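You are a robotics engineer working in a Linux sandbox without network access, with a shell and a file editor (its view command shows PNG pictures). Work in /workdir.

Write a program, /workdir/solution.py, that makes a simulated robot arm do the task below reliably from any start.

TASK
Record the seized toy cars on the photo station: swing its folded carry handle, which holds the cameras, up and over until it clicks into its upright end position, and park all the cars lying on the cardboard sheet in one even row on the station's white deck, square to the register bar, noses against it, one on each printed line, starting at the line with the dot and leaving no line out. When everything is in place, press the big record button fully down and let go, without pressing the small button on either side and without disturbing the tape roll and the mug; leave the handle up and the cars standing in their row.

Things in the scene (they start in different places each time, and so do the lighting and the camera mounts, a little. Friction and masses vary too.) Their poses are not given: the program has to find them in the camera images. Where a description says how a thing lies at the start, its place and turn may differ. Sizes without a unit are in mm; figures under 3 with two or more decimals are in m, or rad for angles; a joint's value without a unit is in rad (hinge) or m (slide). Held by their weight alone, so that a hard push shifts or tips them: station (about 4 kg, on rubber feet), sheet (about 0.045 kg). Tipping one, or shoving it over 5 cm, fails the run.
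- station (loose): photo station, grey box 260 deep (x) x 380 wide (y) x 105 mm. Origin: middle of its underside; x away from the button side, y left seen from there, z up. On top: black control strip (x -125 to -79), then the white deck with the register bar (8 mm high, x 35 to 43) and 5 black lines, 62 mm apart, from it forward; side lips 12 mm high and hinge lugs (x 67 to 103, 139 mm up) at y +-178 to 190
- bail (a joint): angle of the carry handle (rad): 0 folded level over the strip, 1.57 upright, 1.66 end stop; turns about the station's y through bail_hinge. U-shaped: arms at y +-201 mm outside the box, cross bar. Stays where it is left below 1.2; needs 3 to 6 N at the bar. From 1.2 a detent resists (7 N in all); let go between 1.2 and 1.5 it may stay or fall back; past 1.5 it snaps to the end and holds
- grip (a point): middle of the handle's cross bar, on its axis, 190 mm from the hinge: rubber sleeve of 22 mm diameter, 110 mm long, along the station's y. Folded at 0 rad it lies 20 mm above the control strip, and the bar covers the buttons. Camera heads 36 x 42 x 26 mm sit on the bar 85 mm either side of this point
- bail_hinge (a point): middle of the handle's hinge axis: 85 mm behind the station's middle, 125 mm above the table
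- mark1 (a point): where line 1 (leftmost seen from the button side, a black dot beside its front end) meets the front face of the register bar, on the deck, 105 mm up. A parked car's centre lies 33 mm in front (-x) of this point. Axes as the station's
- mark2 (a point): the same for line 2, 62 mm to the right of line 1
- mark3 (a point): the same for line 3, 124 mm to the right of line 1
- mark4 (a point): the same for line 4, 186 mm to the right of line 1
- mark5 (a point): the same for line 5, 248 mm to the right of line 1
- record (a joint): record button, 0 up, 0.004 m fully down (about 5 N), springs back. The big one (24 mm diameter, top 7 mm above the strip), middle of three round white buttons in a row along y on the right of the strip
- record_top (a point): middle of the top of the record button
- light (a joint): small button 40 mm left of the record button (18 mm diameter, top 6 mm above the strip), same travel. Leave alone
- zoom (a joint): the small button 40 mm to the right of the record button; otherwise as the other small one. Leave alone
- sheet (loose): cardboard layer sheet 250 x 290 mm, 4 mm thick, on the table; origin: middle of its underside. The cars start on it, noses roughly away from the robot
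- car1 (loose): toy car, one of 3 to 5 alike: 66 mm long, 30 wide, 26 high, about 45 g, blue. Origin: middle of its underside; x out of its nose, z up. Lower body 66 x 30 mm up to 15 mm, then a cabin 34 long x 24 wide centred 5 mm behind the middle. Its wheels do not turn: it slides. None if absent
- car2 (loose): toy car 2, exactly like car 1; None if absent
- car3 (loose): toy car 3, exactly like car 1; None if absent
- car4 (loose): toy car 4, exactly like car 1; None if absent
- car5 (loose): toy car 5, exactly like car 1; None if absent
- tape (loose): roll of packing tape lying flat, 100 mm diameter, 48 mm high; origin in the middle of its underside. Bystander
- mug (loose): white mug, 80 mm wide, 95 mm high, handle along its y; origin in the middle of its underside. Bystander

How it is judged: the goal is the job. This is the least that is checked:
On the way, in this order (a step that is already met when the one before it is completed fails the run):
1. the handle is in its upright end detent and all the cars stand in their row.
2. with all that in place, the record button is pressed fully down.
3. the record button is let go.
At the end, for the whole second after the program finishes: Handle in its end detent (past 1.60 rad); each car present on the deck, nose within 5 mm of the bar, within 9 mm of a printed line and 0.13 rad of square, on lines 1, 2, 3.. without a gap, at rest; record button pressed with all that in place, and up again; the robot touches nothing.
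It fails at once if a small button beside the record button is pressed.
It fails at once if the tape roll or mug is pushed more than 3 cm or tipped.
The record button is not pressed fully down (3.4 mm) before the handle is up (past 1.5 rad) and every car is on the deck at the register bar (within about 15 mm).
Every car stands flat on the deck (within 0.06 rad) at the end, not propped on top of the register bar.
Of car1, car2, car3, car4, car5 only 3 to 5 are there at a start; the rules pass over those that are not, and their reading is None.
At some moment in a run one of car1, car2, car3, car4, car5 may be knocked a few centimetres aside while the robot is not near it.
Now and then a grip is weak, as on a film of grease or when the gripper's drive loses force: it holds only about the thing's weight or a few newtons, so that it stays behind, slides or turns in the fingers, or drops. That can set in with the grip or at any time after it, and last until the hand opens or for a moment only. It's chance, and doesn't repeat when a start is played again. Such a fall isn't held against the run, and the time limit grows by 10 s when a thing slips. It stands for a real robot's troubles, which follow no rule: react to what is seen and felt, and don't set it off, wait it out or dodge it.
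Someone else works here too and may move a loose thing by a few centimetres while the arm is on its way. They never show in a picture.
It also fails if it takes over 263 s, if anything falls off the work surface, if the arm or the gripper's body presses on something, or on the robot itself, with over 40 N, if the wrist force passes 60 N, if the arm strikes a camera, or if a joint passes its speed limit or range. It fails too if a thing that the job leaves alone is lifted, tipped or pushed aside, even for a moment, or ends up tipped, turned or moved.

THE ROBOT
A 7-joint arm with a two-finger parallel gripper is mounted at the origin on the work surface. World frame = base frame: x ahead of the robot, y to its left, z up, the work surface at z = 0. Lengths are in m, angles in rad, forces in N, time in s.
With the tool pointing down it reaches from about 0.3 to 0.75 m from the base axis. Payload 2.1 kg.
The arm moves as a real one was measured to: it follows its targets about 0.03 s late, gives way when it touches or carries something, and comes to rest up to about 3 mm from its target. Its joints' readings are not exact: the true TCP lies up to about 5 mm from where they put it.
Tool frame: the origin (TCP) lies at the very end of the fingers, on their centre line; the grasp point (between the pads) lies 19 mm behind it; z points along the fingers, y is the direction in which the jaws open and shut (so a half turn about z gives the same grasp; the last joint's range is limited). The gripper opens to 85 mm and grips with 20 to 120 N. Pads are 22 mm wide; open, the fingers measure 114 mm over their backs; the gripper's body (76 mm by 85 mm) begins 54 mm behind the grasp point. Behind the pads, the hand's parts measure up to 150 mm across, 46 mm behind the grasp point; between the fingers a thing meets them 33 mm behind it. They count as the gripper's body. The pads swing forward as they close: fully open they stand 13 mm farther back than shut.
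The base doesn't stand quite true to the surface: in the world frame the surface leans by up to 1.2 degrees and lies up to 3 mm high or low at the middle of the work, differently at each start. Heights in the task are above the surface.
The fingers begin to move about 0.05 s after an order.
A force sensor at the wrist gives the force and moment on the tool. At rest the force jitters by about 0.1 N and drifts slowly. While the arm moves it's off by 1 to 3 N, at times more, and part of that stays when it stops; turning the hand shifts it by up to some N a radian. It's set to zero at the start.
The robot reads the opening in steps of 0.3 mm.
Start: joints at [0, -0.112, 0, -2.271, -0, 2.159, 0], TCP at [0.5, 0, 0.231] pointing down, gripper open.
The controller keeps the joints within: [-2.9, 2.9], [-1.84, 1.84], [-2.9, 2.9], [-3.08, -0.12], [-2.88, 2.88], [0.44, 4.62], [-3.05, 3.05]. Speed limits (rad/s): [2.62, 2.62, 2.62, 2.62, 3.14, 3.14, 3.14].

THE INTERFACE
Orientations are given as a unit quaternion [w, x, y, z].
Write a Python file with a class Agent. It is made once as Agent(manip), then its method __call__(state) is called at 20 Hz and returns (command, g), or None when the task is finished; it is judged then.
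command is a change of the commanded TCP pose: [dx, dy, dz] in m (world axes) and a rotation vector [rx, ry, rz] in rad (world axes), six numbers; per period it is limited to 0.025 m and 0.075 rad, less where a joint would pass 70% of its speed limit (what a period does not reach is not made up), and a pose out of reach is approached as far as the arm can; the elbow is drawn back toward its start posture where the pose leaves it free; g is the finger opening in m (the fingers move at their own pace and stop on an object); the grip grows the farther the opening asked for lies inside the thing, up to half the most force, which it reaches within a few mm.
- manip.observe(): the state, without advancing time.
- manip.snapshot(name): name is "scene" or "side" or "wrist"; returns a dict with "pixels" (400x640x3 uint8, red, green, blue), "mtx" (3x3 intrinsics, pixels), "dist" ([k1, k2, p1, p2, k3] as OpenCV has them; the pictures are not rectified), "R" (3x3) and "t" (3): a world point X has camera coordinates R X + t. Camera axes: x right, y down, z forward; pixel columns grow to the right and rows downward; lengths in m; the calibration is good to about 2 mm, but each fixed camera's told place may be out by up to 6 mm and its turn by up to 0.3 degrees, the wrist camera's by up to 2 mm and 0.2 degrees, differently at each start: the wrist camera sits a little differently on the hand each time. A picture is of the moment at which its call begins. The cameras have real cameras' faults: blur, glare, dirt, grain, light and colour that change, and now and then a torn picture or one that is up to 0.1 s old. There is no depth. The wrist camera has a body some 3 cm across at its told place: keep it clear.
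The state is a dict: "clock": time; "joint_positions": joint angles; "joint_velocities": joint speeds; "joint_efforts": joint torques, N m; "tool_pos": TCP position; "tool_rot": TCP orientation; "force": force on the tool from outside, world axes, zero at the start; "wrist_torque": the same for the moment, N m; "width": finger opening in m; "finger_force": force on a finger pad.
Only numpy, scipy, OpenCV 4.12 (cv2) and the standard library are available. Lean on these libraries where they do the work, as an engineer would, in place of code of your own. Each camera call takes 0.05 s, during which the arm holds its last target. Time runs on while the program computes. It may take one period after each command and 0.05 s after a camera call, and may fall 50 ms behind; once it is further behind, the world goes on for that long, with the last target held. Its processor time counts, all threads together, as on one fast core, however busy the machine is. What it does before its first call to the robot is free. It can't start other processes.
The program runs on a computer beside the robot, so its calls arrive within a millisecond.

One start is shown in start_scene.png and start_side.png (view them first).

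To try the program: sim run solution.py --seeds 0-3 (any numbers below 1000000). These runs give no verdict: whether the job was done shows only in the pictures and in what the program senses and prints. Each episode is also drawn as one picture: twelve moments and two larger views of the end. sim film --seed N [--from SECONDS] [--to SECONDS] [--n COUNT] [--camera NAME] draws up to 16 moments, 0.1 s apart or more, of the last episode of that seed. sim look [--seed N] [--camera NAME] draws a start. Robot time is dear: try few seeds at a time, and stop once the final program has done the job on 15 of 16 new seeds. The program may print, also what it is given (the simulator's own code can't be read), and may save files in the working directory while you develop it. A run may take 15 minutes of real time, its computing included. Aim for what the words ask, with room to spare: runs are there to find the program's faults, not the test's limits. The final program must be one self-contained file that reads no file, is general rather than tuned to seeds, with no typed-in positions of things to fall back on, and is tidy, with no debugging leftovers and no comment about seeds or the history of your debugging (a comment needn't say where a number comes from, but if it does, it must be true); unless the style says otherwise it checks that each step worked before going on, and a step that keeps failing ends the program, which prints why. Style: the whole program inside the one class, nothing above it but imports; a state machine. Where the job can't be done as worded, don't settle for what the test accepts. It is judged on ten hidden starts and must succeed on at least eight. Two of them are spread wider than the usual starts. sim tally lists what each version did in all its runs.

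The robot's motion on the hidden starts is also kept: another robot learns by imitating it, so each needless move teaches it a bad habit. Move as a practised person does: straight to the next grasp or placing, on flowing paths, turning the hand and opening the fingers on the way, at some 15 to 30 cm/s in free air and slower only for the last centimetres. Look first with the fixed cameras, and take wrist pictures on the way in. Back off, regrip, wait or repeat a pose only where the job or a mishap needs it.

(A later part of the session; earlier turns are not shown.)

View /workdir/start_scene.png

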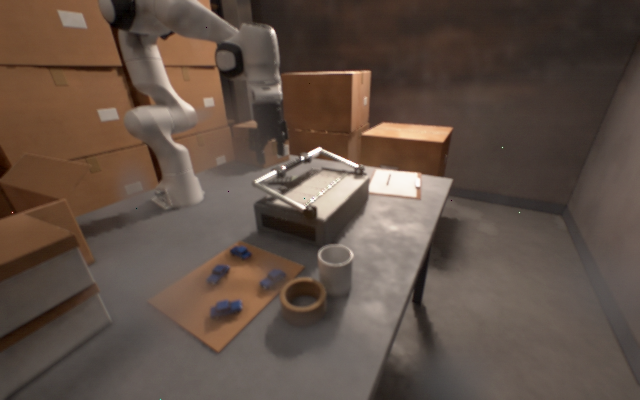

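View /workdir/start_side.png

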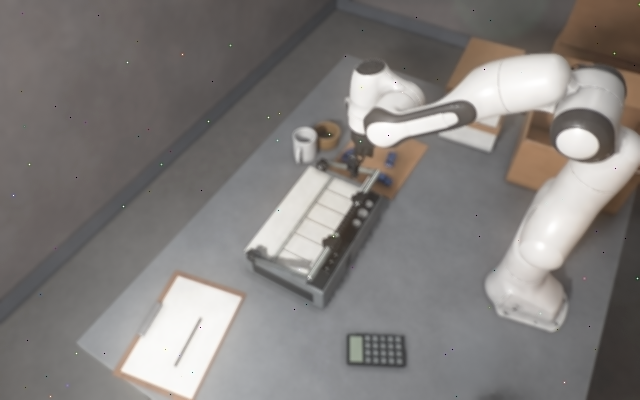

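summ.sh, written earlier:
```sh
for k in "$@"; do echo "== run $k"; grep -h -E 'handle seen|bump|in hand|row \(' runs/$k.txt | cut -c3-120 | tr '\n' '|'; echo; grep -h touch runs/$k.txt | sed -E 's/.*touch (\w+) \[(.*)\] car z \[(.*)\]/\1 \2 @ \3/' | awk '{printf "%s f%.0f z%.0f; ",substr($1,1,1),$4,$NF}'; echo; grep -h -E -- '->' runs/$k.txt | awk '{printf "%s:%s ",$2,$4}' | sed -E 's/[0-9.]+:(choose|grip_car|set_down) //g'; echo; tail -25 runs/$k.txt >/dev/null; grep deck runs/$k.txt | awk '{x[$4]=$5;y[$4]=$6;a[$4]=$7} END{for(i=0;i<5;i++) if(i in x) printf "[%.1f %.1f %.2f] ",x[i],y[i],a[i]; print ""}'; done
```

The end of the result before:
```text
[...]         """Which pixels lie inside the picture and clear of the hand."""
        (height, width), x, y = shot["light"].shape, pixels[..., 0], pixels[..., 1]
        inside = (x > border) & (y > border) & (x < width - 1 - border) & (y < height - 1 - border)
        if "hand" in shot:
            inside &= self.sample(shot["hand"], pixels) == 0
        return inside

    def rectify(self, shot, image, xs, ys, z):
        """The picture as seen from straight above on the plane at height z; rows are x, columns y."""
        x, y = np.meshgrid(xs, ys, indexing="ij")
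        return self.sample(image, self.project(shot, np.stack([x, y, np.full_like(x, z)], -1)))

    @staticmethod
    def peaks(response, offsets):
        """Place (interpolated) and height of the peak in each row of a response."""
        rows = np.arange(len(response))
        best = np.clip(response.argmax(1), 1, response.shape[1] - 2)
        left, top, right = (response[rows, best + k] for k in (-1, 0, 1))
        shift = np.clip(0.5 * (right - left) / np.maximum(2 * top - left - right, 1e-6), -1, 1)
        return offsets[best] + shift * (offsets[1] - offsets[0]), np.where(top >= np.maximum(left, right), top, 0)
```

```bash
cd /workdir && sed -n 225,255p src/f_cars.py; cat summ.sh ed.py; cat viz.py | head -60; ls runs
```

```bash
cd /workdir && awk '$1>40 && $1<56' runs/29.txt | cut -c1-220 | head -150
```

```text
        """Follows the known cars in a wrist picture, then takes in those that are new or have been moved."""
        known, missing, effort = [], [], 0
        for car in sorted(self.cars, key=lambda car: car is not self.target):
            exposure = self.exposure(shot, car["frame"])
            fit = None
            judged = exposure > (0.7 if car["slot"] is None else 0.9) and (station is not None or not car["on_deck"])
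            if car["measured"] and judged:
                moved = station @ np.linalg.inv(car["base"]) if car["on_deck"] else np.eye(4)
                middle = self.apply(moved, car["middle"])
                ground = self.deck_height(station, middle) if car["on_deck"] else car["ground"]
                fit = self.fit_resting(shot, middle, car["yaw"] + self.heading(moved), car["roll"], ground, car["on_deck"])
            if fit is not None and fit["share"] > 0.75:
                if car["certainty"] < (1.2 if car is self.target else 0.8) and effort < (2 if station is None else 1):
                    effort += 1
                    fit = self.weigh(car, self.identify(shot, fit["middle"], fit["yaw"], ground, car["on_deck"]))
                self.update_car(car, fit, shot, station)
                known.append(car)
            elif judged:
                missing.append(car)
            elif car["measured"]:
                known.append(car)
        unexplained = []
        for blob in self.blue_blobs(shot, known, 0.002):
            for middle, yaw, ground, on_deck, size in self.footprints(shot, blob, self.station if station is None else station):
                if size < 0.2 or size > 2:
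                    continue
                near = [car for car in self.cars if car["seen"] != shot["time"] and car["on_deck"] == on_deck
                        and np.linalg.norm(car["middle"] - middle) < (0.08 if any(car is m for m in missing) else 0.035)]
                car = min(near, key=lambda car: np.linalg.norm(car["middle"] - middle), default=None)
                fits = []
                whole = self.exposure(shot, self.resting(middle, yaw, 0, ground), scenery=on_deck or size < 0.75) > 0.85
for k in "$@"; do echo "== run $k"; grep -h -E 'handle seen|bump|in hand|row \(' runs/$k.txt | cut -c3-120 | tr '\n' '|'; echo; grep -h touch runs/$k.txt | sed -E 's/.*touch (\w+) \[(.*)\] car z \[(.*)\]/\1 \2 @ \3/' | awk '{printf "%s f%.0f z%.0f; ",substr($1,1,1),$4,$NF}'; echo; grep -h -E -- '->' runs/$k.txt | awk '{printf "%s:%s ",$2,$4}' | sed -E 's/[0-9.]+:(choose|grip_car|set_down) //g'; echo; tail -25 runs/$k.txt >/dev/null; grep deck runs/$k.txt | awk '{x[$4]=$5;y[$4]=$6;a[$4]=$7} END{for(i=0;i<5;i++) if(i in x) printf "[%.1f %.1f %.2f] ",x[i],y[i],a[i]; print ""}'; done
def sub(f,*pairs):
    f='src/'+{'a':'a_head','b':'b_states','c':'c_motion','d':'d_geom','e':'e_station','f':'f_cars'}[f]+'.py'; s=open(f).read()
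    for p in pairs:
        if len(p)==2:
            assert s.count(p[0])==1,(s.count(p[0]),p[0]); s=s.replace(*p)
        else:
            assert s.count(p[0])==1,(s.count(p[0]),p[0]); i=s.index(p[0]); j=s.index(p[1],i) if p[1] else len(s); s=s[:i]+p[2]+s[j:]
    open(f,'w').write(s)
from lib import *
import dev,sys
np.set_printoptions(precision=2,suppress=True,linewidth=220)
class M:
    def observe(s): return s.c['st']
    def snapshot(s,n): return {k:s.c[k] for k in('pixels','mtx','dist','R','t')}
def load(k):
    log,pics=pickle.load(open(f'runs/{k}.pkl','rb'))
    for p in pics: p['pixels']=cv2.imdecode(p['pixels'],1)
    return log,pics
a=dev.Agent(M())
def shot(c):
    a.manip.c=c; a.sensed=c['st']; s=a.picture(c['name']); a.pics=[]; return s
def draw(c,car,size=200):
    m=a.project(c,a.apply(car,a.CAR_MIDDLE)); h=.046*360/((car[:3,3]-c['eye'])@c['R'][2])
    st=np.linspace(-h,h,size); px=np.stack(np.meshgrid(st,st),-1)+m
    im=cv2.remap(c['pixels'],px.astype(np.float32),None,cv2.INTER_CUBIC)
    sh=a.shade_along(a.apply(np.linalg.inv(car),c['eye']),a.rays(c,px.reshape(-1,2))@car[:3,:3]).reshape(size,size)
    e=(sh!=np.roll(sh,1,0))|(sh!=np.roll(sh,1,1)); im[e]=(im[e]*.5+np.array([0,255,0])*.5); return im
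def mont(T,n,f='pics/z.png'):
    while len(T)%n: T.append(T[0]*0)
    cv2.imwrite(f,np.vstack([np.hstack(T[i:i+n]) for i in range(0,len(T),n)])[...,::-1])
def overlay(c):
    s=shot(c); im=c['pixels'].copy(); cars=[(x['frame'],(0,255,0) if x['seen']==c['time'] else (255,0,0)) for x in c.get('cars',[])]
    if c.get('held'): cars.append((c['tool']@c['held']['in_hand'],(255,255,0)))
    for F,col in cars:
        for q in a.project(s,a.apply(F,a.edges[0])):
            if abs(q).max()<2000: cv2.circle(im,(int(q[0]+.5),int(q[1]+.5)),0,col)
        q=a.project(s,a.apply(F,[.036,0,.01]))
        if abs(q).max()<2000: cv2.circle(im,(int(q[0]),int(q[1])),2,col,-1)
    if c.get('station') is not None:
        for q in a.project(s,a.apply(c['station'],a.marks[:,:3])): cv2.circle(im,(int(q[0]+.5),int(q[1]+.5)),1,(255,0,255))
    cv2.putText(im,f"{c['time']:.2f} {c['state']}",(5,20),0,.6,(255,0,0),2); return im
if __name__=='__main__':
    log,pics=load(sys.argv[1]); ts=list(map(float,sys.argv[2:]))
    if len(ts)==2: P=[c for c in pics if ts[0]<=c['time']<=ts[1]]; P=[P[i] for i in sorted(set(np.linspace(0,len(P)-1,9).round().astype(int)))]
    else: P=[min(pics,key=lambda c:abs(c['time']-t)) for t in ts]
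    mont([overlay(c) for c in P],3)
0.pkl
0.txt
1.pkl
1.txt
10.pkl
10.txt
11.pkl
11.txt
12.pkl
12.txt
13.pkl
13.txt
14.pkl
14.txt
15.pkl
15.txt
16.pkl
16.txt
17.pkl
17.txt
18.pkl
18.txt
19.pkl
19.txt
2.pkl
2.txt
20.pkl
20.txt
21.pkl
21.txt
22.pkl
22.txt
23.pkl
23.txt
24.pkl
24.txt
25.pkl
25.txt
26.pkl
26.txt
27.pkl
27.txt
28.pkl
28.txt
29.pkl
29.txt
3.pkl
3.txt
4.pkl
4.txt
5.pkl
5.txt
6.pkl
6.txt
7.pkl
7.txt
8.pkl
8.txt
9.pkl
9.txt
```

```bash
cd /workdir && awk '$2>40 && $2<62' runs/29.txt | grep -v -E 'slide|swing' | cut -c1-200 | head -190; python3 - <<'E'
from viz import *
log,pics=load(29)
print([(round(c['time'],2),c['name']) for c in pics if c['name']!='wrist'])
E
```

```text
2 40.58 look None () 4
2 41.43 deck 2 -1.090 -0.722 0.012 range 0.304 share 0.974
2 41.43 deck 3 -1.067 -0.717 0.021 range 0.304 share 0.949
2 41.43 deck 1 -1.118 1.173 0.014 range 0.317 share 0.973
2 41.43 deck 0 -1.928 -0.353 0.014 range 0.340 share 0.963
2 41.43 look ([516.3 246.7   3.3] 0.056 True 1.660) () 4
1 41.43 -> press
1 41.43 plan (0 0) slack 6.919 len 0.272 rooms [57.2 -0.5] goal [ 0.416  0.146  0.12   0.003 -0.     0.056]
2 41.93 deck 3 1.017 -0.745 0.078 range 0.312 share 0.900
2 41.93 look ([515.2 246.4   3.9] 0.061 True 1.660) () 4
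2 42.13 look ([515.2 246.3   5.7] 0.058 True 1.660) () 4
2 42.38 look ([515.3 245.8   6.9] 0.055 True 1.660) () 4
2 42.58 look ([515.  245.3   5.7] 0.055 True 1.660) () 4
1 43.08 row 0 (-30.800 12.500 55.400 9.500 -6.900)
1 43.08 -> inspect
1 43.08 plan (0 0) slack 28.819 len 0.267 rooms [-0.5 44.8] goal [ 0.517  0.201  0.247  0.002 -0.     0.055]
2 43.68 look ([515.6 245.9   4.2] 0.058 True 1.660) () 4
2 44.23 look ([516.7 246.5   4.4] 0.060 True 1.660) () 4
2 44.43 deck 2 -2.022 -1.704 0.004 range 0.294 share 0.811
2 44.43 deck 3 -1.909 -1.530 -0.007 range 0.285 share 0.891
2 44.43 look ([516.7 247.    4.6] 0.063 True 1.660) () 4
2 44.63 deck 2 -1.110 -1.020 0.000 range 0.284 share 0.909
2 44.63 deck 3 -1.350 -0.962 0.004 range 0.276 share 0.913
2 44.63 deck 1 -0.795 0.388 0.038 range 0.305 share 0.815
2 44.63 look ([516.2 246.9   3.8] 0.064 True 1.660) () 4
2 44.83 deck 0 -1.392 -0.023 0.008 range 0.340 share 0.821
2 44.83 deck 2 -1.358 -0.861 -0.005 range 0.288 share 0.932
2 44.83 deck 3 -1.719 -0.618 0.018 range 0.280 share 0.891
2 44.83 deck 1 -0.939 0.416 0.018 range 0.309 share 0.778
2 44.83 look ([516.3 246.8   3.6] 0.063 True 1.660) () 4
1 44.83 -> press
1 44.83 plan (0 0) slack 2.000 len 0.227 rooms [47.  -0.5] goal [0.417 0.145 0.12  0.004 0.001 0.063]
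2 45.43 deck 1 1.365 1.387 0.010 range 0.355 share 0.864
2 45.43 deck 0 -1.782 -22.197 0.041 range 0.373 share 0.818
2 45.43 look ([515.1 246.3   4. ] 0.060 True 1.660) () 4
2 45.63 look ([514.9 245.9   5.8] 0.056 True 1.660) () 4
2 45.83 look ([515.  245.4   6.1] 0.055 True 1.660) () 4
1 46.33 row 0 (0.400 -0.100 -0.400 0.100 0.000)
1 46.33 row 1 (-0.000 0.100 0.000 0.000 0.000)
1 46.33 row 2 (3.100 -2.000 4.400 1.000 0.900)
1 46.33 -> inspect
1 46.33 plan (0 0) slack 28.819 len 0.267 rooms [-0.5 44.8] goal [0.517 0.202 0.248 0.002 0.    0.055]
2 46.93 look ([515.7 245.7   4.1] 0.056 True 1.660) () 4
2 47.48 look ([516.6 246.4   4.4] 0.059 True 1.660) () 4
2 47.68 deck 2 -2.224 -1.669 -0.008 range 0.295 share 0.838
2 47.68 deck 3 -2.395 -1.637 0.008 range 0.285 share 0.761
2 47.68 deck 1 -1.084 0.195 0.045 range 0.317 share 0.821
2 47.68 look ([516.9 247.    4.4] 0.063 True 1.660) () 4
2 47.88 deck 2 -1.204 -1.032 -0.010 range 0.285 share 0.932
2 47.88 deck 3 -1.401 -0.963 -0.007 range 0.277 share 0.870
2 47.88 deck 1 -0.781 0.660 0.009 range 0.306 share 0.778
2 47.88 look ([516.2 246.9   3.8] 0.064 True 1.660) () 3
1 47.88 -> choose
1 47.88 -> view_car
1 47.88 plan (0 0) slack 32.189 len 0.167 rooms [46.8 52.1] goal [0.502 0.368 0.255 0.    0.    0.055]
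2 48.28 deck 2 -1.416 -1.550 -0.019 range 0.286 share 0.932
2 48.28 deck 3 -1.558 -0.813 -0.006 range 0.281 share 0.804
2 48.28 deck 1 -0.999 -0.109 0.001 range 0.305 share 0.926
2 48.28 look ([516.2 247.4   3.6] 0.061 True 1.660) () 4
2 48.48 deck 2 -0.872 -1.968 -0.007 range 0.284 share 0.935
2 48.48 deck 3 -0.771 -1.837 -0.011 range 0.288 share 0.955
2 48.48 deck 1 -0.882 -0.105 -0.005 range 0.294 share 0.919
2 48.48 look ([515.7 248.1   2.7] 0.058 True 1.660) () 4
2 48.68 deck 2 -0.540 -2.024 -0.026 range 0.290 share 0.886
2 48.68 deck 3 -0.547 -1.606 0.010 range 0.305 share 1.000
2 48.68 deck 1 -0.621 -0.267 0.014 range 0.288 share 0.872
2 48.68 deck 0 -1.008 -1.233 -0.008 range 0.300 share 0.919
2 48.68 look ([516.  248.1   1.6] 0.056 True 1.660) ((T [510.1 370.5 120. ] 0.048 0 0.919 1.085 - None)) 4
2 48.88 deck 0 -1.037 -1.274 -0.003 range 0.292 share 1.000
2 48.88 deck 2 -1.038 -2.085 0.006 range 0.303 share 0.919
2 48.88 deck 3 -0.734 -1.750 -0.005 range 0.327 share 1.000
2 48.88 deck 1 -0.302 0.015 -0.016 range 0.291 share 0.949
2 48.88 look ([516.3 248.    0.8] 0.058 True 1.660) () 4
1 48.88 -> choose
1 48.88 -> inspect
1 48.88 plan (0 0) slack 29.229 len 0.165 rooms [52.9 44.8] goal [ 0.518  0.204  0.242  0.004 -0.001  0.058]
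2 49.58 deck 2 -0.742 -0.332 0.020 range 0.282 share 0.957
2 49.58 deck 3 -1.151 -0.457 0.018 range 0.288 share 0.932
2 49.58 deck 1 -0.368 1.770 0.018 range 0.290 share 0.909
2 49.58 deck 0 -0.290 0.092 0.009 range 0.310 share 0.778
2 49.58 look ([515.8 246.2   1.6] 0.064 True 1.660) () 4
1 49.58 -> press
1 49.58 plan (0 0) slack 4.378 len 0.255 rooms [50.7 -0.5] goal [0.417 0.144 0.119 0.005 0.005 0.064]
2 50.13 deck 1 0.993 1.371 0.026 range 0.352 share 0.818
2 50.13 deck 0 -1.708 -21.991 0.040 range 0.371 share 0.773
2 50.13 look ([515.3 246.    3.6] 0.059 True 1.660) () 4
2 50.33 look ([515.2 245.8   6. ] 0.055 True 1.660) () 4
2 50.53 look ([514.8 245.4   6.4] 0.056 True 1.660) () 4
1 51.03 row 0 (0.200 0.100 -0.900 -0.100 -0.000)
1 51.03 row 1 (1.700 2.800 -3.500 -0.200 0.400)
1 51.03 row 2 (3.300 1.300 -1.300 -0.100 0.500)
1 51.03 row 3 (5.900 2.400 -0.100 -1.000 1.000)
1 51.03 -> inspect
1 51.03 plan (0 0) slack 28.819 len 0.267 rooms [-0.5 44.8] goal [0.517 0.202 0.248 0.001 0.    0.056]
2 51.63 look ([515.8 245.7   3.9] 0.056 True 1.660) () 4
2 52.18 look ([516.7 246.4   4.1] 0.059 True 1.660) () 4
2 52.38 deck 2 -2.522 -1.637 -0.015 range 0.294 share 0.811
2 52.38 deck 3 -2.592 -1.399 -0.006 range 0.285 share 0.870
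2 52.38 look ([517.2 247.    4.8] 0.063 True 1.660) () 4
2 52.58 deck 2 -1.162 -1.191 -0.014 range 0.285 share 0.919
2 52.58 deck 3 -1.415 -0.902 0.004 range 0.278 share 0.935
2 52.58 deck 1 -0.777 0.750 0.017 range 0.307 share 0.815
2 52.58 look ([516.2 246.9   3.8] 0.064 True 1.660) () 3
1 52.58 -> choose
1 52.58 -> view_car
1 52.58 plan (0 0) slack 32.291 len 0.167 rooms [47.1 52.1] goal [0.502 0.368 0.255 0.    0.    0.056]
2 52.98 deck 2 -1.505 -1.769 -0.018 range 0.286 share 0.886
2 52.98 deck 3 -1.775 -1.061 -0.007 range 0.281 share 0.848
2 52.98 deck 1 -0.961 -0.698 -0.002 range 0.305 share 0.926
2 52.98 look ([516.2 247.5   4.1] 0.062 True 1.660) () 4
2 53.18 deck 2 -0.846 -1.926 -0.008 range 0.284 share 0.957
2 53.18 deck 3 -0.537 -1.590 -0.006 range 0.288 share 0.955
2 53.18 deck 1 -1.058 0.095 -0.004 range 0.295 share 0.919
2 53.18 look ([515.7 247.9   2.4] 0.055 True 1.660) () 4
2 53.38 deck 2 -0.610 -2.082 -0.019 range 0.290 share 0.932
2 53.38 deck 3 -0.794 -1.780 0.004 range 0.305 share 1.000
2 53.38 deck 1 -0.465 -0.417 0.009 range 0.288 share 0.872
2 53.38 deck 0 -0.666 -1.472 -0.008 range 0.300 share 0.892
2 53.38 look ([515.9 248.3   1.6] 0.059 True 1.660) ((T [510.1 370.4 120. ] 0.052 0 0.892 1.058 - None)) 4
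2 53.58 deck 0 -1.081 -1.198 -0.002 range 0.292 share 1.000
2 53.58 deck 2 -0.928 -2.015 0.005 range 0.303 share 0.946
2 53.58 deck 3 -0.687 -1.697 -0.006 range 0.327 share 1.000
2 53.58 deck 1 -0.228 0.090 -0.013 range 0.291 share 0.949
2 53.58 look ([516.4 247.9   0.8] 0.057 True 1.660) () 4
1 53.58 -> choose
1 53.58 -> inspect
1 53.58 plan (0 0) slack 29.229 len 0.165 rooms [52.9 44.8] goal [ 0.518  0.204  0.242  0.004 -0.002  0.057]
2 54.28 deck 2 -0.698 -0.485 0.020 range 0.282 share 0.978
2 54.28 deck 3 -1.121 -0.569 0.018 range 0.288 share 0.955
2 54.28 deck 1 -0.320 1.674 0.023 range 0.290 share 0.909
2 54.28 look ([515.8 246.2   1.6] 0.064 True 1.660) () 4
2 54.48 deck 2 -0.971 -0.179 0.011 range 0.282 share 0.955
2 54.48 deck 3 -1.174 0.294 0.018 range 0.278 share 0.891
2 54.48 deck 1 -0.358 1.299 0.020 range 0.300 share 0.926
2 54.48 look ([515.9 246.2   2.3] 0.064 True 1.660) () 4
2 54.68 deck 2 -1.512 -1.399 0.001 range 0.283 share 0.892
2 54.68 deck 3 -1.823 -1.165 0.011 range 0.274 share 0.826
2 54.68 look ([516.3 247.    4.1] 0.064 True 1.660) () 4
2 54.88 deck 2 -1.429 -1.053 -0.012 range 0.282 share 0.932
2 54.88 deck 3 -1.632 -0.599 -0.008 range 0.275 share 0.870
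2 54.88 deck 1 -0.921 -0.023 0.027 range 0.303 share 0.852
2 54.88 look ([516.3 246.9   3.9] 0.064 True 1.660) () 4
2 55.08 deck 2 -1.325 -1.050 0.001 range 0.282 share 0.955
2 55.08 deck 3 -1.534 -0.778 0.004 range 0.275 share 0.913
2 55.08 deck 1 -1.104 0.186 0.021 range 0.303 share 0.778
2 55.08 look ([516.4 246.9   3.9] 0.063 True 1.660) () 4
2 55.28 deck 2 -1.351 -1.075 0.001 range 0.282 share 0.977
2 55.28 deck 3 -1.533 -0.793 0.004 range 0.275 share 0.913
2 55.28 deck 1 -1.126 0.045 0.013 range 0.303 share 0.778
2 55.28 look ([516.4 246.9   4. ] 0.064 True 1.660) () 4
2 55.48 deck 2 -1.180 -1.059 0.002 range 0.282 share 0.955
2 55.48 deck 3 -1.351 -0.749 0.004 range 0.275 share 0.913
2 55.48 deck 1 -0.996 0.027 0.021 range 0.303 share 0.778
2 55.48 look ([516.2 246.9   4. ] 0.063 True 1.660) () 4
2 55.68 deck 2 -1.392 -1.031 -0.000 range 0.282 share 0.955
2 55.68 deck 3 -1.584 -0.783 0.003 range 0.275 share 0.913
2 55.68 deck 1 -1.123 0.233 0.011 range 0.303 share 0.778
2 55.68 look ([516.4 246.9   3.9] 0.064 True 1.660) () 4
1 55.73 -> press
1 55.73 plan (0 0) slack 2.000 len 0.227 rooms [45.5 -0.5] goal [ 0.417  0.145  0.12   0.005 -0.     0.064]
2 56.33 deck 1 1.208 1.386 0.008 range 0.352 share 0.909
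2 56.33 deck 0 -1.949 -22.306 0.043 range 0.370 share 0.818
2 56.33 look ([515.1 246.2   4.1] 0.059 True 1.660) () 4
2 56.53 look ([515.3 246.    6.1] 0.056 True 1.660) () 4
2 56.73 look ([514.8 245.4   6.4] 0.055 True 1.660) () 4
1 57.23 row 0 (0.400 0.200 -1.700 0.000 -0.000)
1 57.23 row 1 (1.800 2.900 -4.000 -0.100 0.500)
1 57.23 row 2 (3.400 1.400 -2.000 -0.000 0.600)
1 57.23 row 3 (6.000 2.400 -0.600 -1.000 1.000)
1 57.23 -> inspect
1 57.23 plan (0 0) slack 28.819 len 0.267 rooms [-0.5 44.8] goal [0.517 0.202 0.248 0.001 0.    0.055]
2 57.83 look ([515.8 245.6   3.8] 0.055 True 1.660) () 4
2 58.38 deck 1 -1.162 1.525 0.006 range 0.362 share 0.864
2 58.38 look ([516.4 246.    2.5] 0.058 True 1.660) () 4
2 58.58 deck 2 -2.255 -1.596 -0.009 range 0.295 share 0.757
2 58.58 deck 3 -2.475 -1.747 0.018 range 0.286 share 0.761
2 58.58 look ([517.  247.    4.4] 0.063 True 1.660) () 3
1 58.58 -> choose
1 58.58 -> view_car
1 58.58 plan (0 0) slack 24.442 len 0.171 rooms [47.2 53. ] goal [0.502 0.369 0.256 0.    0.    0.055]
2 58.93 deck 2 -1.705 -1.760 -0.014 range 0.283 share 0.909
2 58.93 deck 3 -1.750 -1.038 0.005 range 0.278 share 0.848
2 58.93 deck 1 -1.546 -0.867 -0.024 range 0.302 share 1.000
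2 58.93 look ([516.4 247.6   3.8] 0.062 True 1.660) () 4
2 59.13 deck 2 -0.620 -2.219 -0.003 range 0.276 share 0.870
2 59.13 deck 3 -0.832 -2.227 -0.013 range 0.282 share 0.864
2 59.13 deck 1 -0.593 -0.626 -0.007 range 0.284 share 0.784
2 59.13 look ([515.7 248.5   2.4] 0.060 True 1.660) () 4
2 59.38 deck 2 -0.734 -2.021 -0.011 range 0.296 share 0.864
2 59.38 deck 3 -0.774 -1.829 -0.003 range 0.315 share 1.000
[(0.0, 'side'), (0.05, 'scene'), (6.53, 'side'), (6.58, 'scene'), (39.73, 'side'), (39.77, 'scene'), (43.08, 'side'), (46.33, 'side'), (47.88, 'side'), (47.93, 'scene'), (48.88, 'side'), (48.93, 'scene'), (51.03, 'side'), (52.58, 'side'), (52.63, 'scene'), (53.58, 'side'), (53.63, 'scene'), (57.23, 'side'), (58.58, 'side'), (58.63, 'scene'), (59.58, 'side'), (59.63, 'scene'), (61.78, 'side'), (63.28, 'side')]
```

```bash
cd /workdir && python3 - <<'E'
from viz import *
log,pics=load(29)
T=[]
for t in (39.73,43.08,46.33,47.88,48.88,51.03):
    c=min([c for c in pics if c['name']=='side'],key=lambda c:abs(c['time']-t))
    s=shot(c); st=a.search_station(s) if True else None
    a.station=st
    m=a.project(s,a.apply(st,[0,0,.12])).astype(int)
    im=c['pixels'].copy()
    for l in a.LINES:
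        q=a.project(s,a.apply(st,[0,l,.118])); cv2.circle(im,tuple(q.astype(int)),1,(255,0,0),-1)
    im=cv2.resize(cv2.getRectSubPix(im,(240,150),tuple(map(float,m))),None,fx=2.6,fy=2.6,interpolation=cv2.INTER_CUBIC)
    cv2.putText(im,str(t),(5,20),0,.6,(255,0,0),2);T.append(im); print(t,st[:3,3],a.heading(st)); print(a.row_moments(s,st)*[1e3,1e3,100,1e3,1e3])
for t in (45.43,44.83,47.88):
    c=min([c for c in pics if c['name']=='wrist'],key=lambda c:abs(c['time']-t)); T.append(cv2.resize(overlay(c),(624,390)))
mont(T,3)
E
```

View /workdir/pics/z.png

```text
39.73 [ 0.38 -0.33 -0.  ] -0.31378681260304725
[[ 19.24   0.56 -20.56  20.77  18.04]
 [ 23.89   0.44 -77.3   18.37  18.35]
 [ 24.13   0.47 -86.91  17.74  17.88]
 [ 24.72  -0.38  70.63  17.76  17.63]
 [ 22.45  -0.18  24.06  19.26  18.16]]
43.08 [ 0.51  0.24 -0.  ] 0.05803189208830913
[[ 2.1  -1.64  0.43 18.06  8.42]
 [ 1.9   1.01 -0.93 17.87  8.92]
 [ 1.34 -0.57  1.85 17.96  9.08]
 [ 1.99  0.4   2.77 16.94  9.47]
 [29.7  -2.16 19.43 25.2  17.96]]
46.33 [ 0.51  0.24 -0.  ] 0.05698138073296851
[[ 1.95 -1.73  1.82 17.95  8.41]
 [ 1.9   0.93 -0.52 17.82  8.86]
 [ 1.5  -0.65  1.27 17.89  9.06]
 [ 2.37  0.39  2.59 17.08  9.38]
 [30.97 -1.98 46.4  22.8  18.19]]
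47.88 [ 0.51  0.24 -0.  ] 0.059017836556164355
[[   2.19   -1.82    1.38   18.03    8.42]
 [   1.7     1.25   -0.81   17.81    8.93]
 [   1.21   -0.59    0.57   17.79    9.03]
 [   1.76    0.26    3.72   17.11    9.35]
 [  36.89   -0.33 -152.      8.15   18.56]]
48.88 [ 0.51  0.24 -0.  ] 0.059960261663071175
[[ 1.82 -1.25  1.37 18.04  8.5 ]
 [  nan   nan   nan   nan   nan]
 [  nan   nan   nan   nan   nan]
 [  nan   nan   nan   nan   nan]
 [  nan   nan   nan   nan   nan]]
51.03 [ 0.51  0.24 -0.  ] 0.05831418236382253
[[ 2.34 -1.79  1.32 18.03  8.43]
 [ 1.8   0.88 -1.62 17.86  8.9 ]
 [ 1.41 -0.69  0.65 17.91  9.09]
 [ 2.25  0.33  4.2  16.97  9.46]
 [30.22 -2.1  26.16 24.97 18.01]]
```

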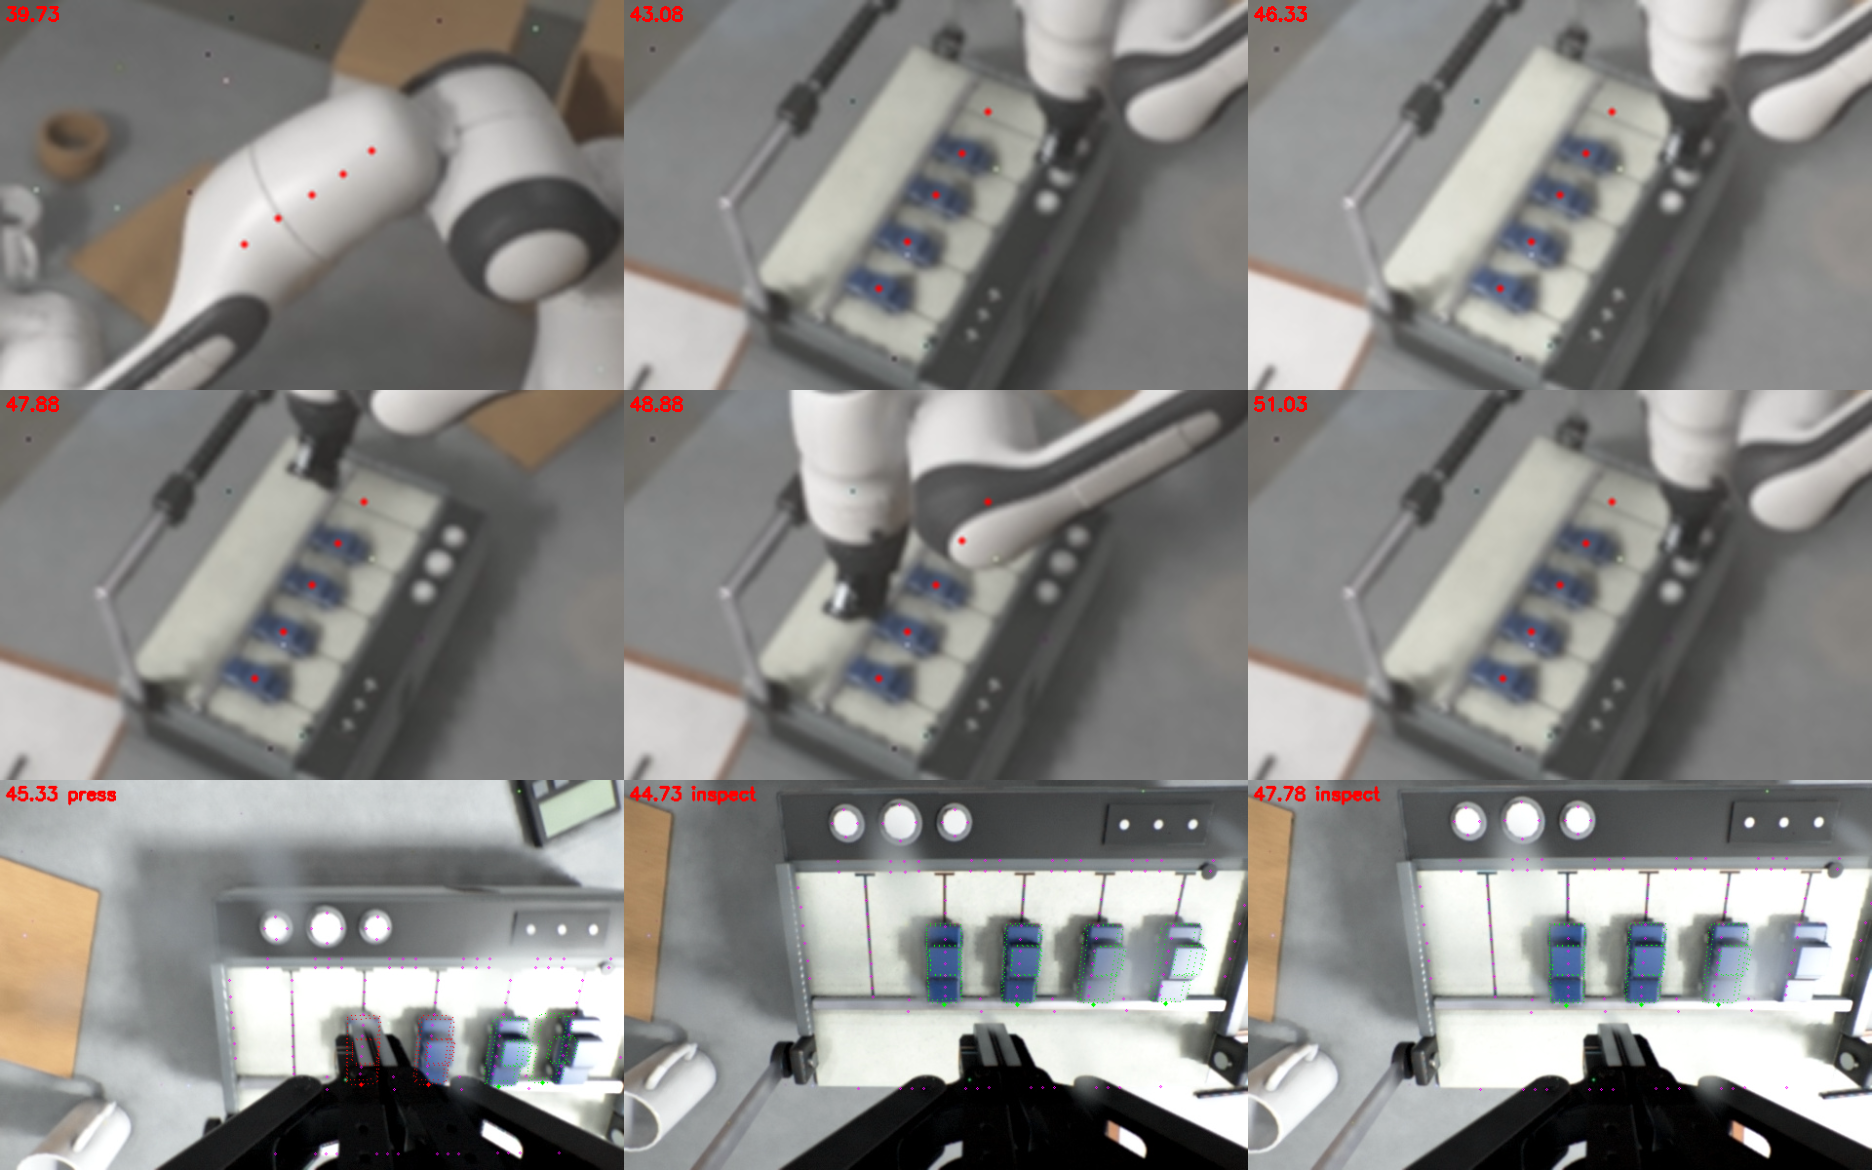

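```bash
cd /workdir && sed -n 1,150p src/e_station.py; cat t23.py
```

```bash
cd /workdir && grep -v -E 'swing' runs/27.txt | awk '$2>28 && $2<46' | cut -c1-190 | head -150
```

```text
    # ------------------------------------------------------------------ seeing the station

    def station_marks(self):
        """Edges on the station's top: rows of point, normal (dark to bright), kind.

        Kind 0 is a printed line, 1 the deck's front or back edge, 2 a line's end or a button's rim, 3 an edge that only votes.
        """
        marks = [(x, y, self.DECK, 0, 1, 0, 0) for y in self.LINES for x in np.arange(-0.06, 0.03, 0.0105)]
        marks += [(self.LINE_END, y, self.DECK, 1, 0, 0, 2) for y in self.LINES]
        for y in self.LINES[1:] + 0.031:
            marks += [(self.BAR_FACE, y, self.DECK, -1, 0, 0, 3), (self.BAR_FACE + 0.008, y, self.DECK + 0.008, 1, 0, 0, 3)]
        for y in np.r_[self.LINES + 0.02, self.LINES - 0.02, self.LINES[1:] + 0.031]:
            marks += [(self.DECK_FRONT, y, self.DECK, 1, 0, 0, 1), (self.DECK_BACK, y, self.DECK, -1, 0, 0, 1),
                      (self.STRIP_EDGE, y, self.DECK, 1, 0, 0, 3)]
        for offset, radius, drop in ((0, 0.012, 0), (0.04, 0.009, 0.001), (-0.04, 0.009, 0.001)):
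            for normal in np.array([[1, 0, 0], [-1, 0, 0], [0, 1, 0], [0, -1, 0]]):
                marks.append((*(self.BUTTON + [0, offset, -drop] - radius * normal), *normal, 2))
        marks += [(x, 0.177 * side, self.DECK, 0, -side, 0, 3) for side in (1, -1) for x in np.arange(-0.06, 0.03, 0.015)]
        return np.array(marks, float)

    def search_station(self, shot):
        """Finds the white deck with its dark strip and rim: near where it was, or anywhere within the arm's reach."""
        if self.station is not None:
            station, sure = self.fit_station(shot, self.station, flat=True)
            if sure:
                return station
        cell, half = 0.006, 42
        xs, ys = np.arange(0.05, 1.1, cell), np.arange(-0.75, 0.8, cell)
        top = self.rectify(shot, np.log(shot["pixels"].min(2).astype(np.float32) + 20), xs, ys, self.DECK)
        u, v = np.mgrid[-half:half + 1, -half:half + 1] * cell
        found = []
        for yaw in np.arange(-1.0, 1.01, 0.05):
            x, y = np.cos(yaw) * u + np.sin(yaw) * v, np.cos(yaw) * v - np.sin(yaw) * u
            deck = (x > -0.06) & (x < 0.125) & (abs(y) < 0.172)
            strip = (x > -0.135) & (x < -0.08) & (abs(y) < 0.19)
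            rim = (x > -0.08) & (x < 0.15) & (abs(y) < 0.21) & ((x > 0.127) | (abs(y) > 0.178))
            template = deck / deck.sum() - 0.5 * strip / strip.sum() - 0.5 * rim / rim.sum()
            _, score, _, at = cv2.minMaxLoc(cv2.matchTemplate(top, template.astype(np.float32), cv2.TM_CCORR))
            found.append((score, xs[at[1] + half], ys[at[0] + half], yaw))
        guesses = []
        while found and len(guesses) < 3:
            _, x, y, yaw = max(found)
            found = [f for f in found if np.hypot(f[1] - x, f[2] - y) > 0.05]
            station, sure = self.fit_station(shot, self.frame((x, y, 0), (0, 0, yaw)), flat=True)
            if sure:
                return station
            guesses.append(station)
        return guesses[0]

    def mark_responses(self, shot, station, offsets):
        """How much the picture looks like each mark at each offset along that mark's normal."""
        point, normal, kind = self.marks[:, :3], self.marks[:, 3:6], self.marks[:, 6]
        along = np.cross(normal, [0, 0, 1]) * np.where(kind == 2, 0.0004, 0.0035)[:, None]
        spots = point[:, None] + offsets[:, None] * normal[:, None]
        pixels = self.project(shot, self.apply(station, spots)).astype(np.float32)
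        sideways = self.project(shot, self.apply(station, point + along)) - self.project(shot, self.apply(station, point))
        profile = sum(self.sample(shot["light"], pixels + np.float32(k * sideways[:, None])) for k in (-0.8, 0, 0.8)) / 3
        eye = self.apply(np.linalg.inv(station), shot["eye"])
        pixel_size = np.linalg.norm(eye - [0, 0, self.DECK]) / shot["mtx"][0, 0]
        reach = int(np.ceil(max(0.0025, 2.2 * pixel_size) / (offsets[1] - offsets[0])))
        profile = gaussian_filter1d(profile, reach / 4, axis=1)
        before, after = np.roll(profile, reach, 1), np.roll(profile, -reach, 1)
        linear = np.exp(profile)
        white = np.percentile(linear, 85)
        flank = np.minimum(before, after)
        on_white = np.minimum(np.exp(flank) / (0.6 * white), 1) ** 2
        line = np.minimum(0.5 * (before + after) - profile, 2 * (flank - profile)) * on_white
        step = gaussian_filter1d(linear, reach / 4, axis=1, order=1) * reach / white
        response = np.where(kind[:, None] == 0, line, step)
        response[:, :reach] = response[:, -reach:] = 0
        return np.maximum(response, 0) * self.in_view(shot, pixels) * ~self.behind_handle(eye, point)[:, None], pixel_size

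    def behind_handle(self, eye, points):
        """Which points the handle's bar hides from an eye, all in the station's frame."""
        if self.handle is None:
            return np.zeros(points.shape[:-1], bool)
        bar, sight = self.grip_point(self.handle) - eye, points - eye
        miss = abs(bar[0] * sight[..., 2] - bar[2] * sight[..., 0]) / np.hypot(sight[..., 0], sight[..., 2])
        return miss < np.where(abs(points[..., 1]) < 0.05, 0.013, 0.018)

    def vote_station(self, shot, station, reach, turn):
        """Shifts and turns a guess, by at most this much, to where most of the marks find their edges."""
        point, normal, kind = self.marks[:, :3], self.marks[:, 3:6], self.marks[:, 6]
        cell, turns = 0.001, np.arange(-turn, turn + 1e-6, 0.01)
        cells, margin = round(reach / cell), int(0.15 * turn / cell) + 5
        shifts = cell * np.arange(-cells, cells + 1)
        response, _ = self.mark_responses(shot, station, cell * np.arange(-cells - margin, cells + margin + 1))
        votes = np.tanh(response / np.where(kind == 0, 0.08, 0.2)[:, None]) * np.where(point[:, :1] == self.LINE_END, 2, 1)
        votes = gaussian_filter1d(cv2.dilate(votes.astype(np.float32), np.ones((1, 3))), 1.0, axis=1)
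        sign = normal.sum(1)
        windows = sliding_window_view(np.where(sign[:, None] > 0, votes, votes[:, ::-1]), len(shifts), axis=1)
        turned = np.outer(turns, sign * np.cross(point, normal)[:, 2])
        starts = margin + np.clip(np.rint(turned / cell).astype(int), -margin, margin)
        for_x, for_y = (windows[rows, starts[:, rows]].sum(1) - 40 * abs(shifts) for rows in map(np.flatnonzero, normal.T[:2]))
        best = np.argmax(for_x.max(1) + for_y.max(1))
        return self.frame((shifts[for_x[best].argmax()], shifts[for_y[best].argmax()], 0), (0, 0, turns[best]))

    def fit_station(self, shot, station, flat=False):
        """The station's frame from one picture, given a guess within a few centimetres, and whether it is seen well.

        The marks vote twice, since the lines' ends only count once the lines are found; a robust least-squares
        fit to the nearest edges follows.
        """
        point, normal, kind = self.marks[:, :3], self.marks[:, 3:6], self.marks[:, 6]
        first = self.vote_station(shot, station, 0.028 if flat else 0.068, 0.18)
        first[0, 3] = 0.0
        station = station @ first @ self.vote_station(shot, station @ first, 0.028 if flat else 0.05, 0.01)
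        trust = 1 / np.array([0.05, 0.05, 1e-5, 1e-5, 1e-5, 0.5] if flat else [0.05, 0.05, 0.006, 0.005, 0.005, 0.5])
        total = np.array([0, 0, 0, station[2, 1], -station[2, 0], 0])
        for span in (0.006, 0.003):
            offsets = np.arange(-0.015, 0.0151, 0.0005)
            response, pixel_size = self.mark_responses(shot, station, offsets)
            near = abs(offsets) < span + pixel_size
            found, strength = self.peaks(response[:, near], offsets[near])
            seen = (strength > np.where(kind == 0, 0.012, 0.05)) & (kind < 3)
            sight = point + found[:, None] * normal - self.apply(np.linalg.inv(station), shot["eye"])
            plane = normal - np.outer((normal * sight).sum(1) / sight[:, 2], [0, 0, 1])
            jacobian = np.c_[plane, np.cross(point - [0, 0, self.DECK], plane)]
            noise, step = 0.6 * pixel_size + 0.0003, np.zeros(6)
            for scale in (4, 2, 1, 1, 1):
                weight = seen / noise ** 2 / (1 + ((found - jacobian @ step) / (scale * noise)) ** 2) ** 2
                step = np.linalg.solve(jacobian.T * weight @ jacobian + np.diag(trust ** 2),
                                       jacobian.T @ (weight * found) - trust ** 2 * total)
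            total += step
            station = station @ self.frame(step[:3] + [0, 0, self.DECK], step[3:]) @ self.frame((0, 0, -self.DECK))
        good = seen & (abs(found - jacobian @ step) < 1.5 * noise)
        lines = sum((good & (kind == 0) & (point[:, 1] == y)).sum() >= 2 for y in self.LINES)
        self.dbg = (lines, (good & (kind == 0)).sum(), (good & (kind == 1)).sum(), (good & (kind == 2)).sum(), np.where(seen, found - jacobian @ step, np.nan))  # DEV
        depth = (good * (normal[:, 0] != 0) * np.where(point[:, 0] == self.LINE_END, 2, 1)).sum()
        buttons = (good & (point[:, 2] > self.DECK)).sum()
        enough = lines >= 2 and (good & (kind == 0)).sum() >= (5 if buttons >= 8 else 9) and depth >= (10 if flat else 4)
        return station, enough or buttons >= 11

    def handle_match(self, shot, station, angles):
        """For each angle, how well the bar's pattern (dark sleeve and heads, bright tube) matches the picture."""
        ys = np.r_[0.002:0.046:0.004, 0.0475:0.0625:0.001, 0.076:0.097:0.004, 0.118:0.195:0.006]
        ys = np.r_[-ys, ys]
        head = abs(abs(ys) - 0.085) < 0.018
        dark = (abs(ys) < 0.055) | head
        radius = np.where(head, 0.017, np.where(dark, 0.011, 0.009))
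        centre = np.array([self.grip_point(a) for a in angles])
        toward = (self.apply(np.linalg.inv(station), shot["eye"]) - centre) * [1, 0, 1]
        toward /= np.linalg.norm(toward, axis=1, keepdims=True)
        shares = np.array([-1.35, -0.7, -0.35, 0, 0.35, 0.7, 1.35])
        bulge = 0.01 * np.sqrt(np.maximum(1 - shares ** 2, 0))
        spots = (centre[:, None, None] + np.outer(ys, [0, 1, 0]) + toward[:, None, None] * bulge[:, None, None]
                 + np.cross(toward, [0, 1, 0])[:, None, None] * np.outer(shares, radius)[..., None])
        pixels = self.project(shot, self.apply(station, spots))
        light, seen = self.sample(shot["light"], pixels), self.in_view(shot, pixels).all(1)
        count = np.maximum(seen.sum(1, keepdims=True), 1)
from viz import *
a.note=lambda *x,**k:print('   ',x[2][:3],end='')
for k in map(int,sys.argv[1:]):
    log,pics=load(k); S=[c for c in pics if c['name']=='side']; i=[j for j,c in enumerate(S) if c['state']=='press']
    S=S[i[0]-1:i[0]+2]; W=[c for c in pics if c.get('station') is not None]; a.cars=W[-1]['cars']; a.fleet=3 if k!=16 else 4; a.station=W[-1]['station']; a.handle=1.66
    a.remember_row(shot(S[0]))
    a.manip.c=S[1]; a.sensed=S[1]['st']; h=np.isnan(a.row[1][:a.car_count(),0])*1; print(k,a.row_disturbed(),h)
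```

```text
1 28.11 -> grip_car
1 28.36 grip 28.910 55.194 [-0.536 -1.343  0.328] q7 -3.014 err [ 1.41  -0.148  1.369  0.432  0.472  0.551] ground 10.139
1 28.36 -> carry
1 28.36 plan (0.020 0) slack 9.795 len 0.618 rooms [6.5 4.4] goal [ 0.54   0.202  0.115  0.004 -0.101  0.035]
2 28.91 in hand 1.000
2 28.91 look None () 2
2 30.46 in hand 0.000
2 30.46 look ([543.5 202.8  -3.1] 0.029 True 1.660) () 2
2 31.06 in hand 0.000
2 31.06 deck 1 -1.938 0.141 0.019 range 0.298 share 1.000
2 31.06 look ([544.8 202.9  -0.5] 0.021 True 1.660) () 2
2 31.26 in hand 0.000
2 31.26 deck 0 -2.470 -0.497 0.026 range 0.309 share 0.966
2 31.26 deck 1 -1.857 -0.223 -0.020 range 0.275 share 0.929
2 31.26 look ([544.5 203.3   0.6] 0.020 True 1.660) () 2
2 31.46 in hand 0.000
2 31.46 deck 0 -1.228 0.620 0.033 range 0.273 share 0.964
2 31.46 look ([544.9 202.7   0.7] 0.023 True 1.660) () 2
1 32.06 -> set_down
1 32.21 touch True [-1.6 -0.3  5.4] car z [ -1.9  -0.1 108.1]
2 32.26 slide [-2.2  0.1  4.9] [ -1.8  -0.1 108.1]
2 32.31 slide [-3.494  0.456  3.085] [ -1.6  -0.1 108.3]
2 32.36 slide [-4.9  0.4  3.3] [ -1.5  -0.1 108.3]
2 32.41 slide [-6.2  0.4  3.1] [ -1.4  -0.1 108.4]
1 32.56 -> choose
1 32.56 -> inspect
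1 32.56 plan (0 0) slack 13.377 len 0.135 rooms [ 3.9 42.6] goal [ 0.544  0.191  0.206 -0.002 -0.005  0.023]
2 33.31 deck 0 -1.376 -1.004 0.001 range 0.268 share 0.893
2 33.31 deck 2 -2.280 0.876 0.097 range 0.225 share 0.913
2 33.31 look ([543.6 203.1   1.5] 0.025 True 1.660) () 3
2 33.51 deck 0 -1.708 0.064 0.004 range 0.301 share 1.000
2 33.51 deck 1 -1.277 0.592 -0.004 range 0.276 share 0.946
2 33.51 deck 2 -2.400 1.027 0.105 range 0.262 share 1.000
2 33.51 look ([545.  203.    1.1] 0.025 True 1.660) () 3
2 33.71 deck 0 -1.350 0.500 0.019 range 0.301 share 1.000
2 33.71 deck 1 -1.203 0.861 0.002 range 0.275 share 0.892
2 33.71 deck 2 -2.424 1.354 0.109 range 0.260 share 1.000
2 33.71 look ([545.3 202.7   0.5] 0.026 True 1.660) (( [544.4 204.3 118.5] 0.136 0 1.000 0.900 S None)) 3
1 33.71 -> choose
1 33.71 -> reach_car
1 33.71 plan (0 0) slack 2.776 len 0.102 rooms [43.4  6.7] goal [ 0.543  0.204  0.109  0.014 -0.099  0.136]
2 33.91 deck 2 -2.932 1.405 0.104 range 0.237 share 0.955
2 33.91 deck 0 -1.705 0.671 0.022 range 0.285 share 1.000
2 33.91 deck 1 -1.458 0.557 0.003 range 0.255 share 1.000
2 33.91 look ([545.2 202.8   0.5] 0.026 True 1.660) ((T [544.  204.4 118.5] 0.130 0 0.955 1.234 S None)) 3
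2 34.11 deck 2 -1.530 1.042 0.094 range 0.217 share 0.971
2 34.11 deck 0 -0.641 0.718 0.032 range 0.264 share 1.000
2 34.11 deck 1 -0.398 0.383 -0.008 range 0.233 share 0.963
2 34.11 look ([544.7 202.4   0.6] 0.025 True 1.660) ((T [544.7 203.9 118.6] 0.119 0 0.971 1.234 S None)) 3
1 34.26 bump [-15.5  -3.4  47.7] 0.026
1 34.76 -> choose
1 34.76 -> reach_car
1 34.76 plan (0 0) slack 2.000 len 0.071 rooms [48.9  6.7] goal [ 0.544  0.204  0.109  0.012 -0.099  0.119]
2 34.91 deck 2 -1.646 1.724 0.093 range 0.223 share 1.000
2 34.91 deck 0 -1.090 0.586 0.031 range 0.271 share 0.964
2 34.91 deck 1 -0.921 0.585 0.008 range 0.241 share 1.000
2 34.91 look ([544.7 202.6   0.8] 0.025 True 1.660) ((T [544.6 204.6 118.8] 0.118 0 1.000 1.234 S None)) 3
2 35.11 deck 2 -1.192 1.877 0.096 range 0.204 share 0.953
2 35.11 deck 0 -0.481 1.079 0.050 range 0.256 share 0.929
2 35.11 look ([544.7 202.5   0.8] 0.025 True 1.660) ((T [545.  204.7 118.8] 0.121 0 0.953 1.234 S None)) 3
1 35.66 -> grip_car
1 35.91 grip 28.320 62.666 [-0.036 -0.164 -0.251] q7 0.280 err [0.23  0.064 0.147 2.109 0.627 1.93 ] ground 105.782
1 35.91 -> carry
1 35.91 plan (0 0) slack 4.175 len 0.005 rooms [0.  4.3] goal [ 0.542  0.203  0.113  0.002 -0.103  0.025]
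1 36.26 -> set_down
1 36.31 touch True [-1.1  0.5  4.1] car z [ -0.4   1.1 122.6]
1 36.31 reseat
2 37.31 slide [-1.778 -0.265  0.941] [ -8.9   0.3 107.5]
2 37.36 slide [-2.342 -0.303  0.748] [ -8.7   0.1 107.5]
2 37.41 slide [-2.06  -0.707  0.795] [ -7.9  -0.1 107.6]
2 37.46 slide [-2.341 -1.046  1.072] [ -6.5  -0.2 107.9]
2 37.51 slide [-2.217 -1.222  1.075] [ -5.1  -0.2 107.9]
2 37.56 slide [-1.738 -0.85   1.32 ] [ -3.7  -0.1 107.9]
2 37.61 slide [-1.81  -0.479  0.801] [ -2.4   0.1 107.9]
2 37.66 slide [-1.817 -0.503  0.901] [ -1.2   0.1 107.9]
2 37.71 slide [-1.515 -0.511  0.598] [ -0.1   0.1 108. ]
2 37.76 slide [-1.051 -0.653  1.178] [  1.1   0.  108.1]
2 37.81 slide [-2.617 -0.827  0.221] [  1.5  -0.1 108. ]
2 37.86 slide [-4.8 -1.   1.5] [  1.7  -0.2 107.8]
1 38.01 -> choose
1 38.01 -> inspect
1 38.01 plan (0 0) slack 13.280 len 0.135 rooms [ 3.5 42.6] goal [ 0.544  0.191  0.206 -0.003 -0.004  0.025]
2 38.76 deck 0 -1.382 -0.974 -0.002 range 0.267 share 0.893
2 38.76 deck 1 -0.605 -0.470 0.008 range 0.239 share 1.000
2 38.76 deck 2 -1.019 0.586 0.001 range 0.224 share 0.907
2 38.76 look ([543.5 203.1   1.5] 0.026 True 1.660) () 3
1 38.76 -> press
1 38.76 plan (0 0) slack 2.000 len 0.249 rooms [54.6 -0.5] goal [ 0.441  0.105  0.119 -0.001  0.007  0.026]
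2 39.31 deck 0 4.264 0.962 0.049 range 0.372 share 0.857
2 39.31 deck 1 1.131 0.827 0.016 range 0.338 share 1.000
2 39.31 look ([544.2 203.4   1.1] 0.026 True 1.660) () 3
2 39.51 look ([544.3 203.1   1.5] 0.024 True 1.660) () 3
2 39.71 look ([543.8 202.6   2.9] 0.024 True 1.660) () 3
1 40.21 row 0 (-0.500 0.200 1.600 -0.500 0.100)
1 40.21 row 1 (0.000 -0.000 2.700 -0.000 -0.100)
1 40.21 row 2 (-0.600 -0.500 7.500 -0.100 0.100)
2 40.21 press [-105.1  -95.4  116.5] 0.000
2 40.31 press [-105.1  -95.5  116.5] 0.406
2 40.36 press [-105.3  -95.5  116.2] 0.881
2 40.41 press [-105.5  -95.5  115.3] 0.745
2 40.46 press [-105.6  -95.5  113.8] 0.428
2 40.51 press [-105.7  -95.5  112.2] 0.576
2 40.56 press [-105.6  -95.5  110.5] 0.787
2 40.61 press [-105.5  -95.5  109.2] 1.617
2 40.66 press [-105.5  -95.5  108.3] 2.404
2 40.71 press [-105.5  -95.5  107.8] 3.163
2 40.76 press [-105.5  -95.5  107.3] 4.060
2 40.81 press [-105.5  -95.5  106.6] 5.012
2 40.86 press [-105.5  -95.5  105.6] 5.295
2 40.91 press [-105.4  -95.5  105.2] 14.493
2 40.96 press [-105.5  -95.5  105.3] 12.023
1 41.46 -> finish
1 41.61 row 0 (1.100 -0.100 -1.600 0.400 -0.200)
1 41.61 row 1 (0.000 -0.100 2.800 -0.100 0.200)
1 41.61 row 2 (-0.600 -0.100 -0.100 0.100 -0.000)
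1 41.61 -> None
```

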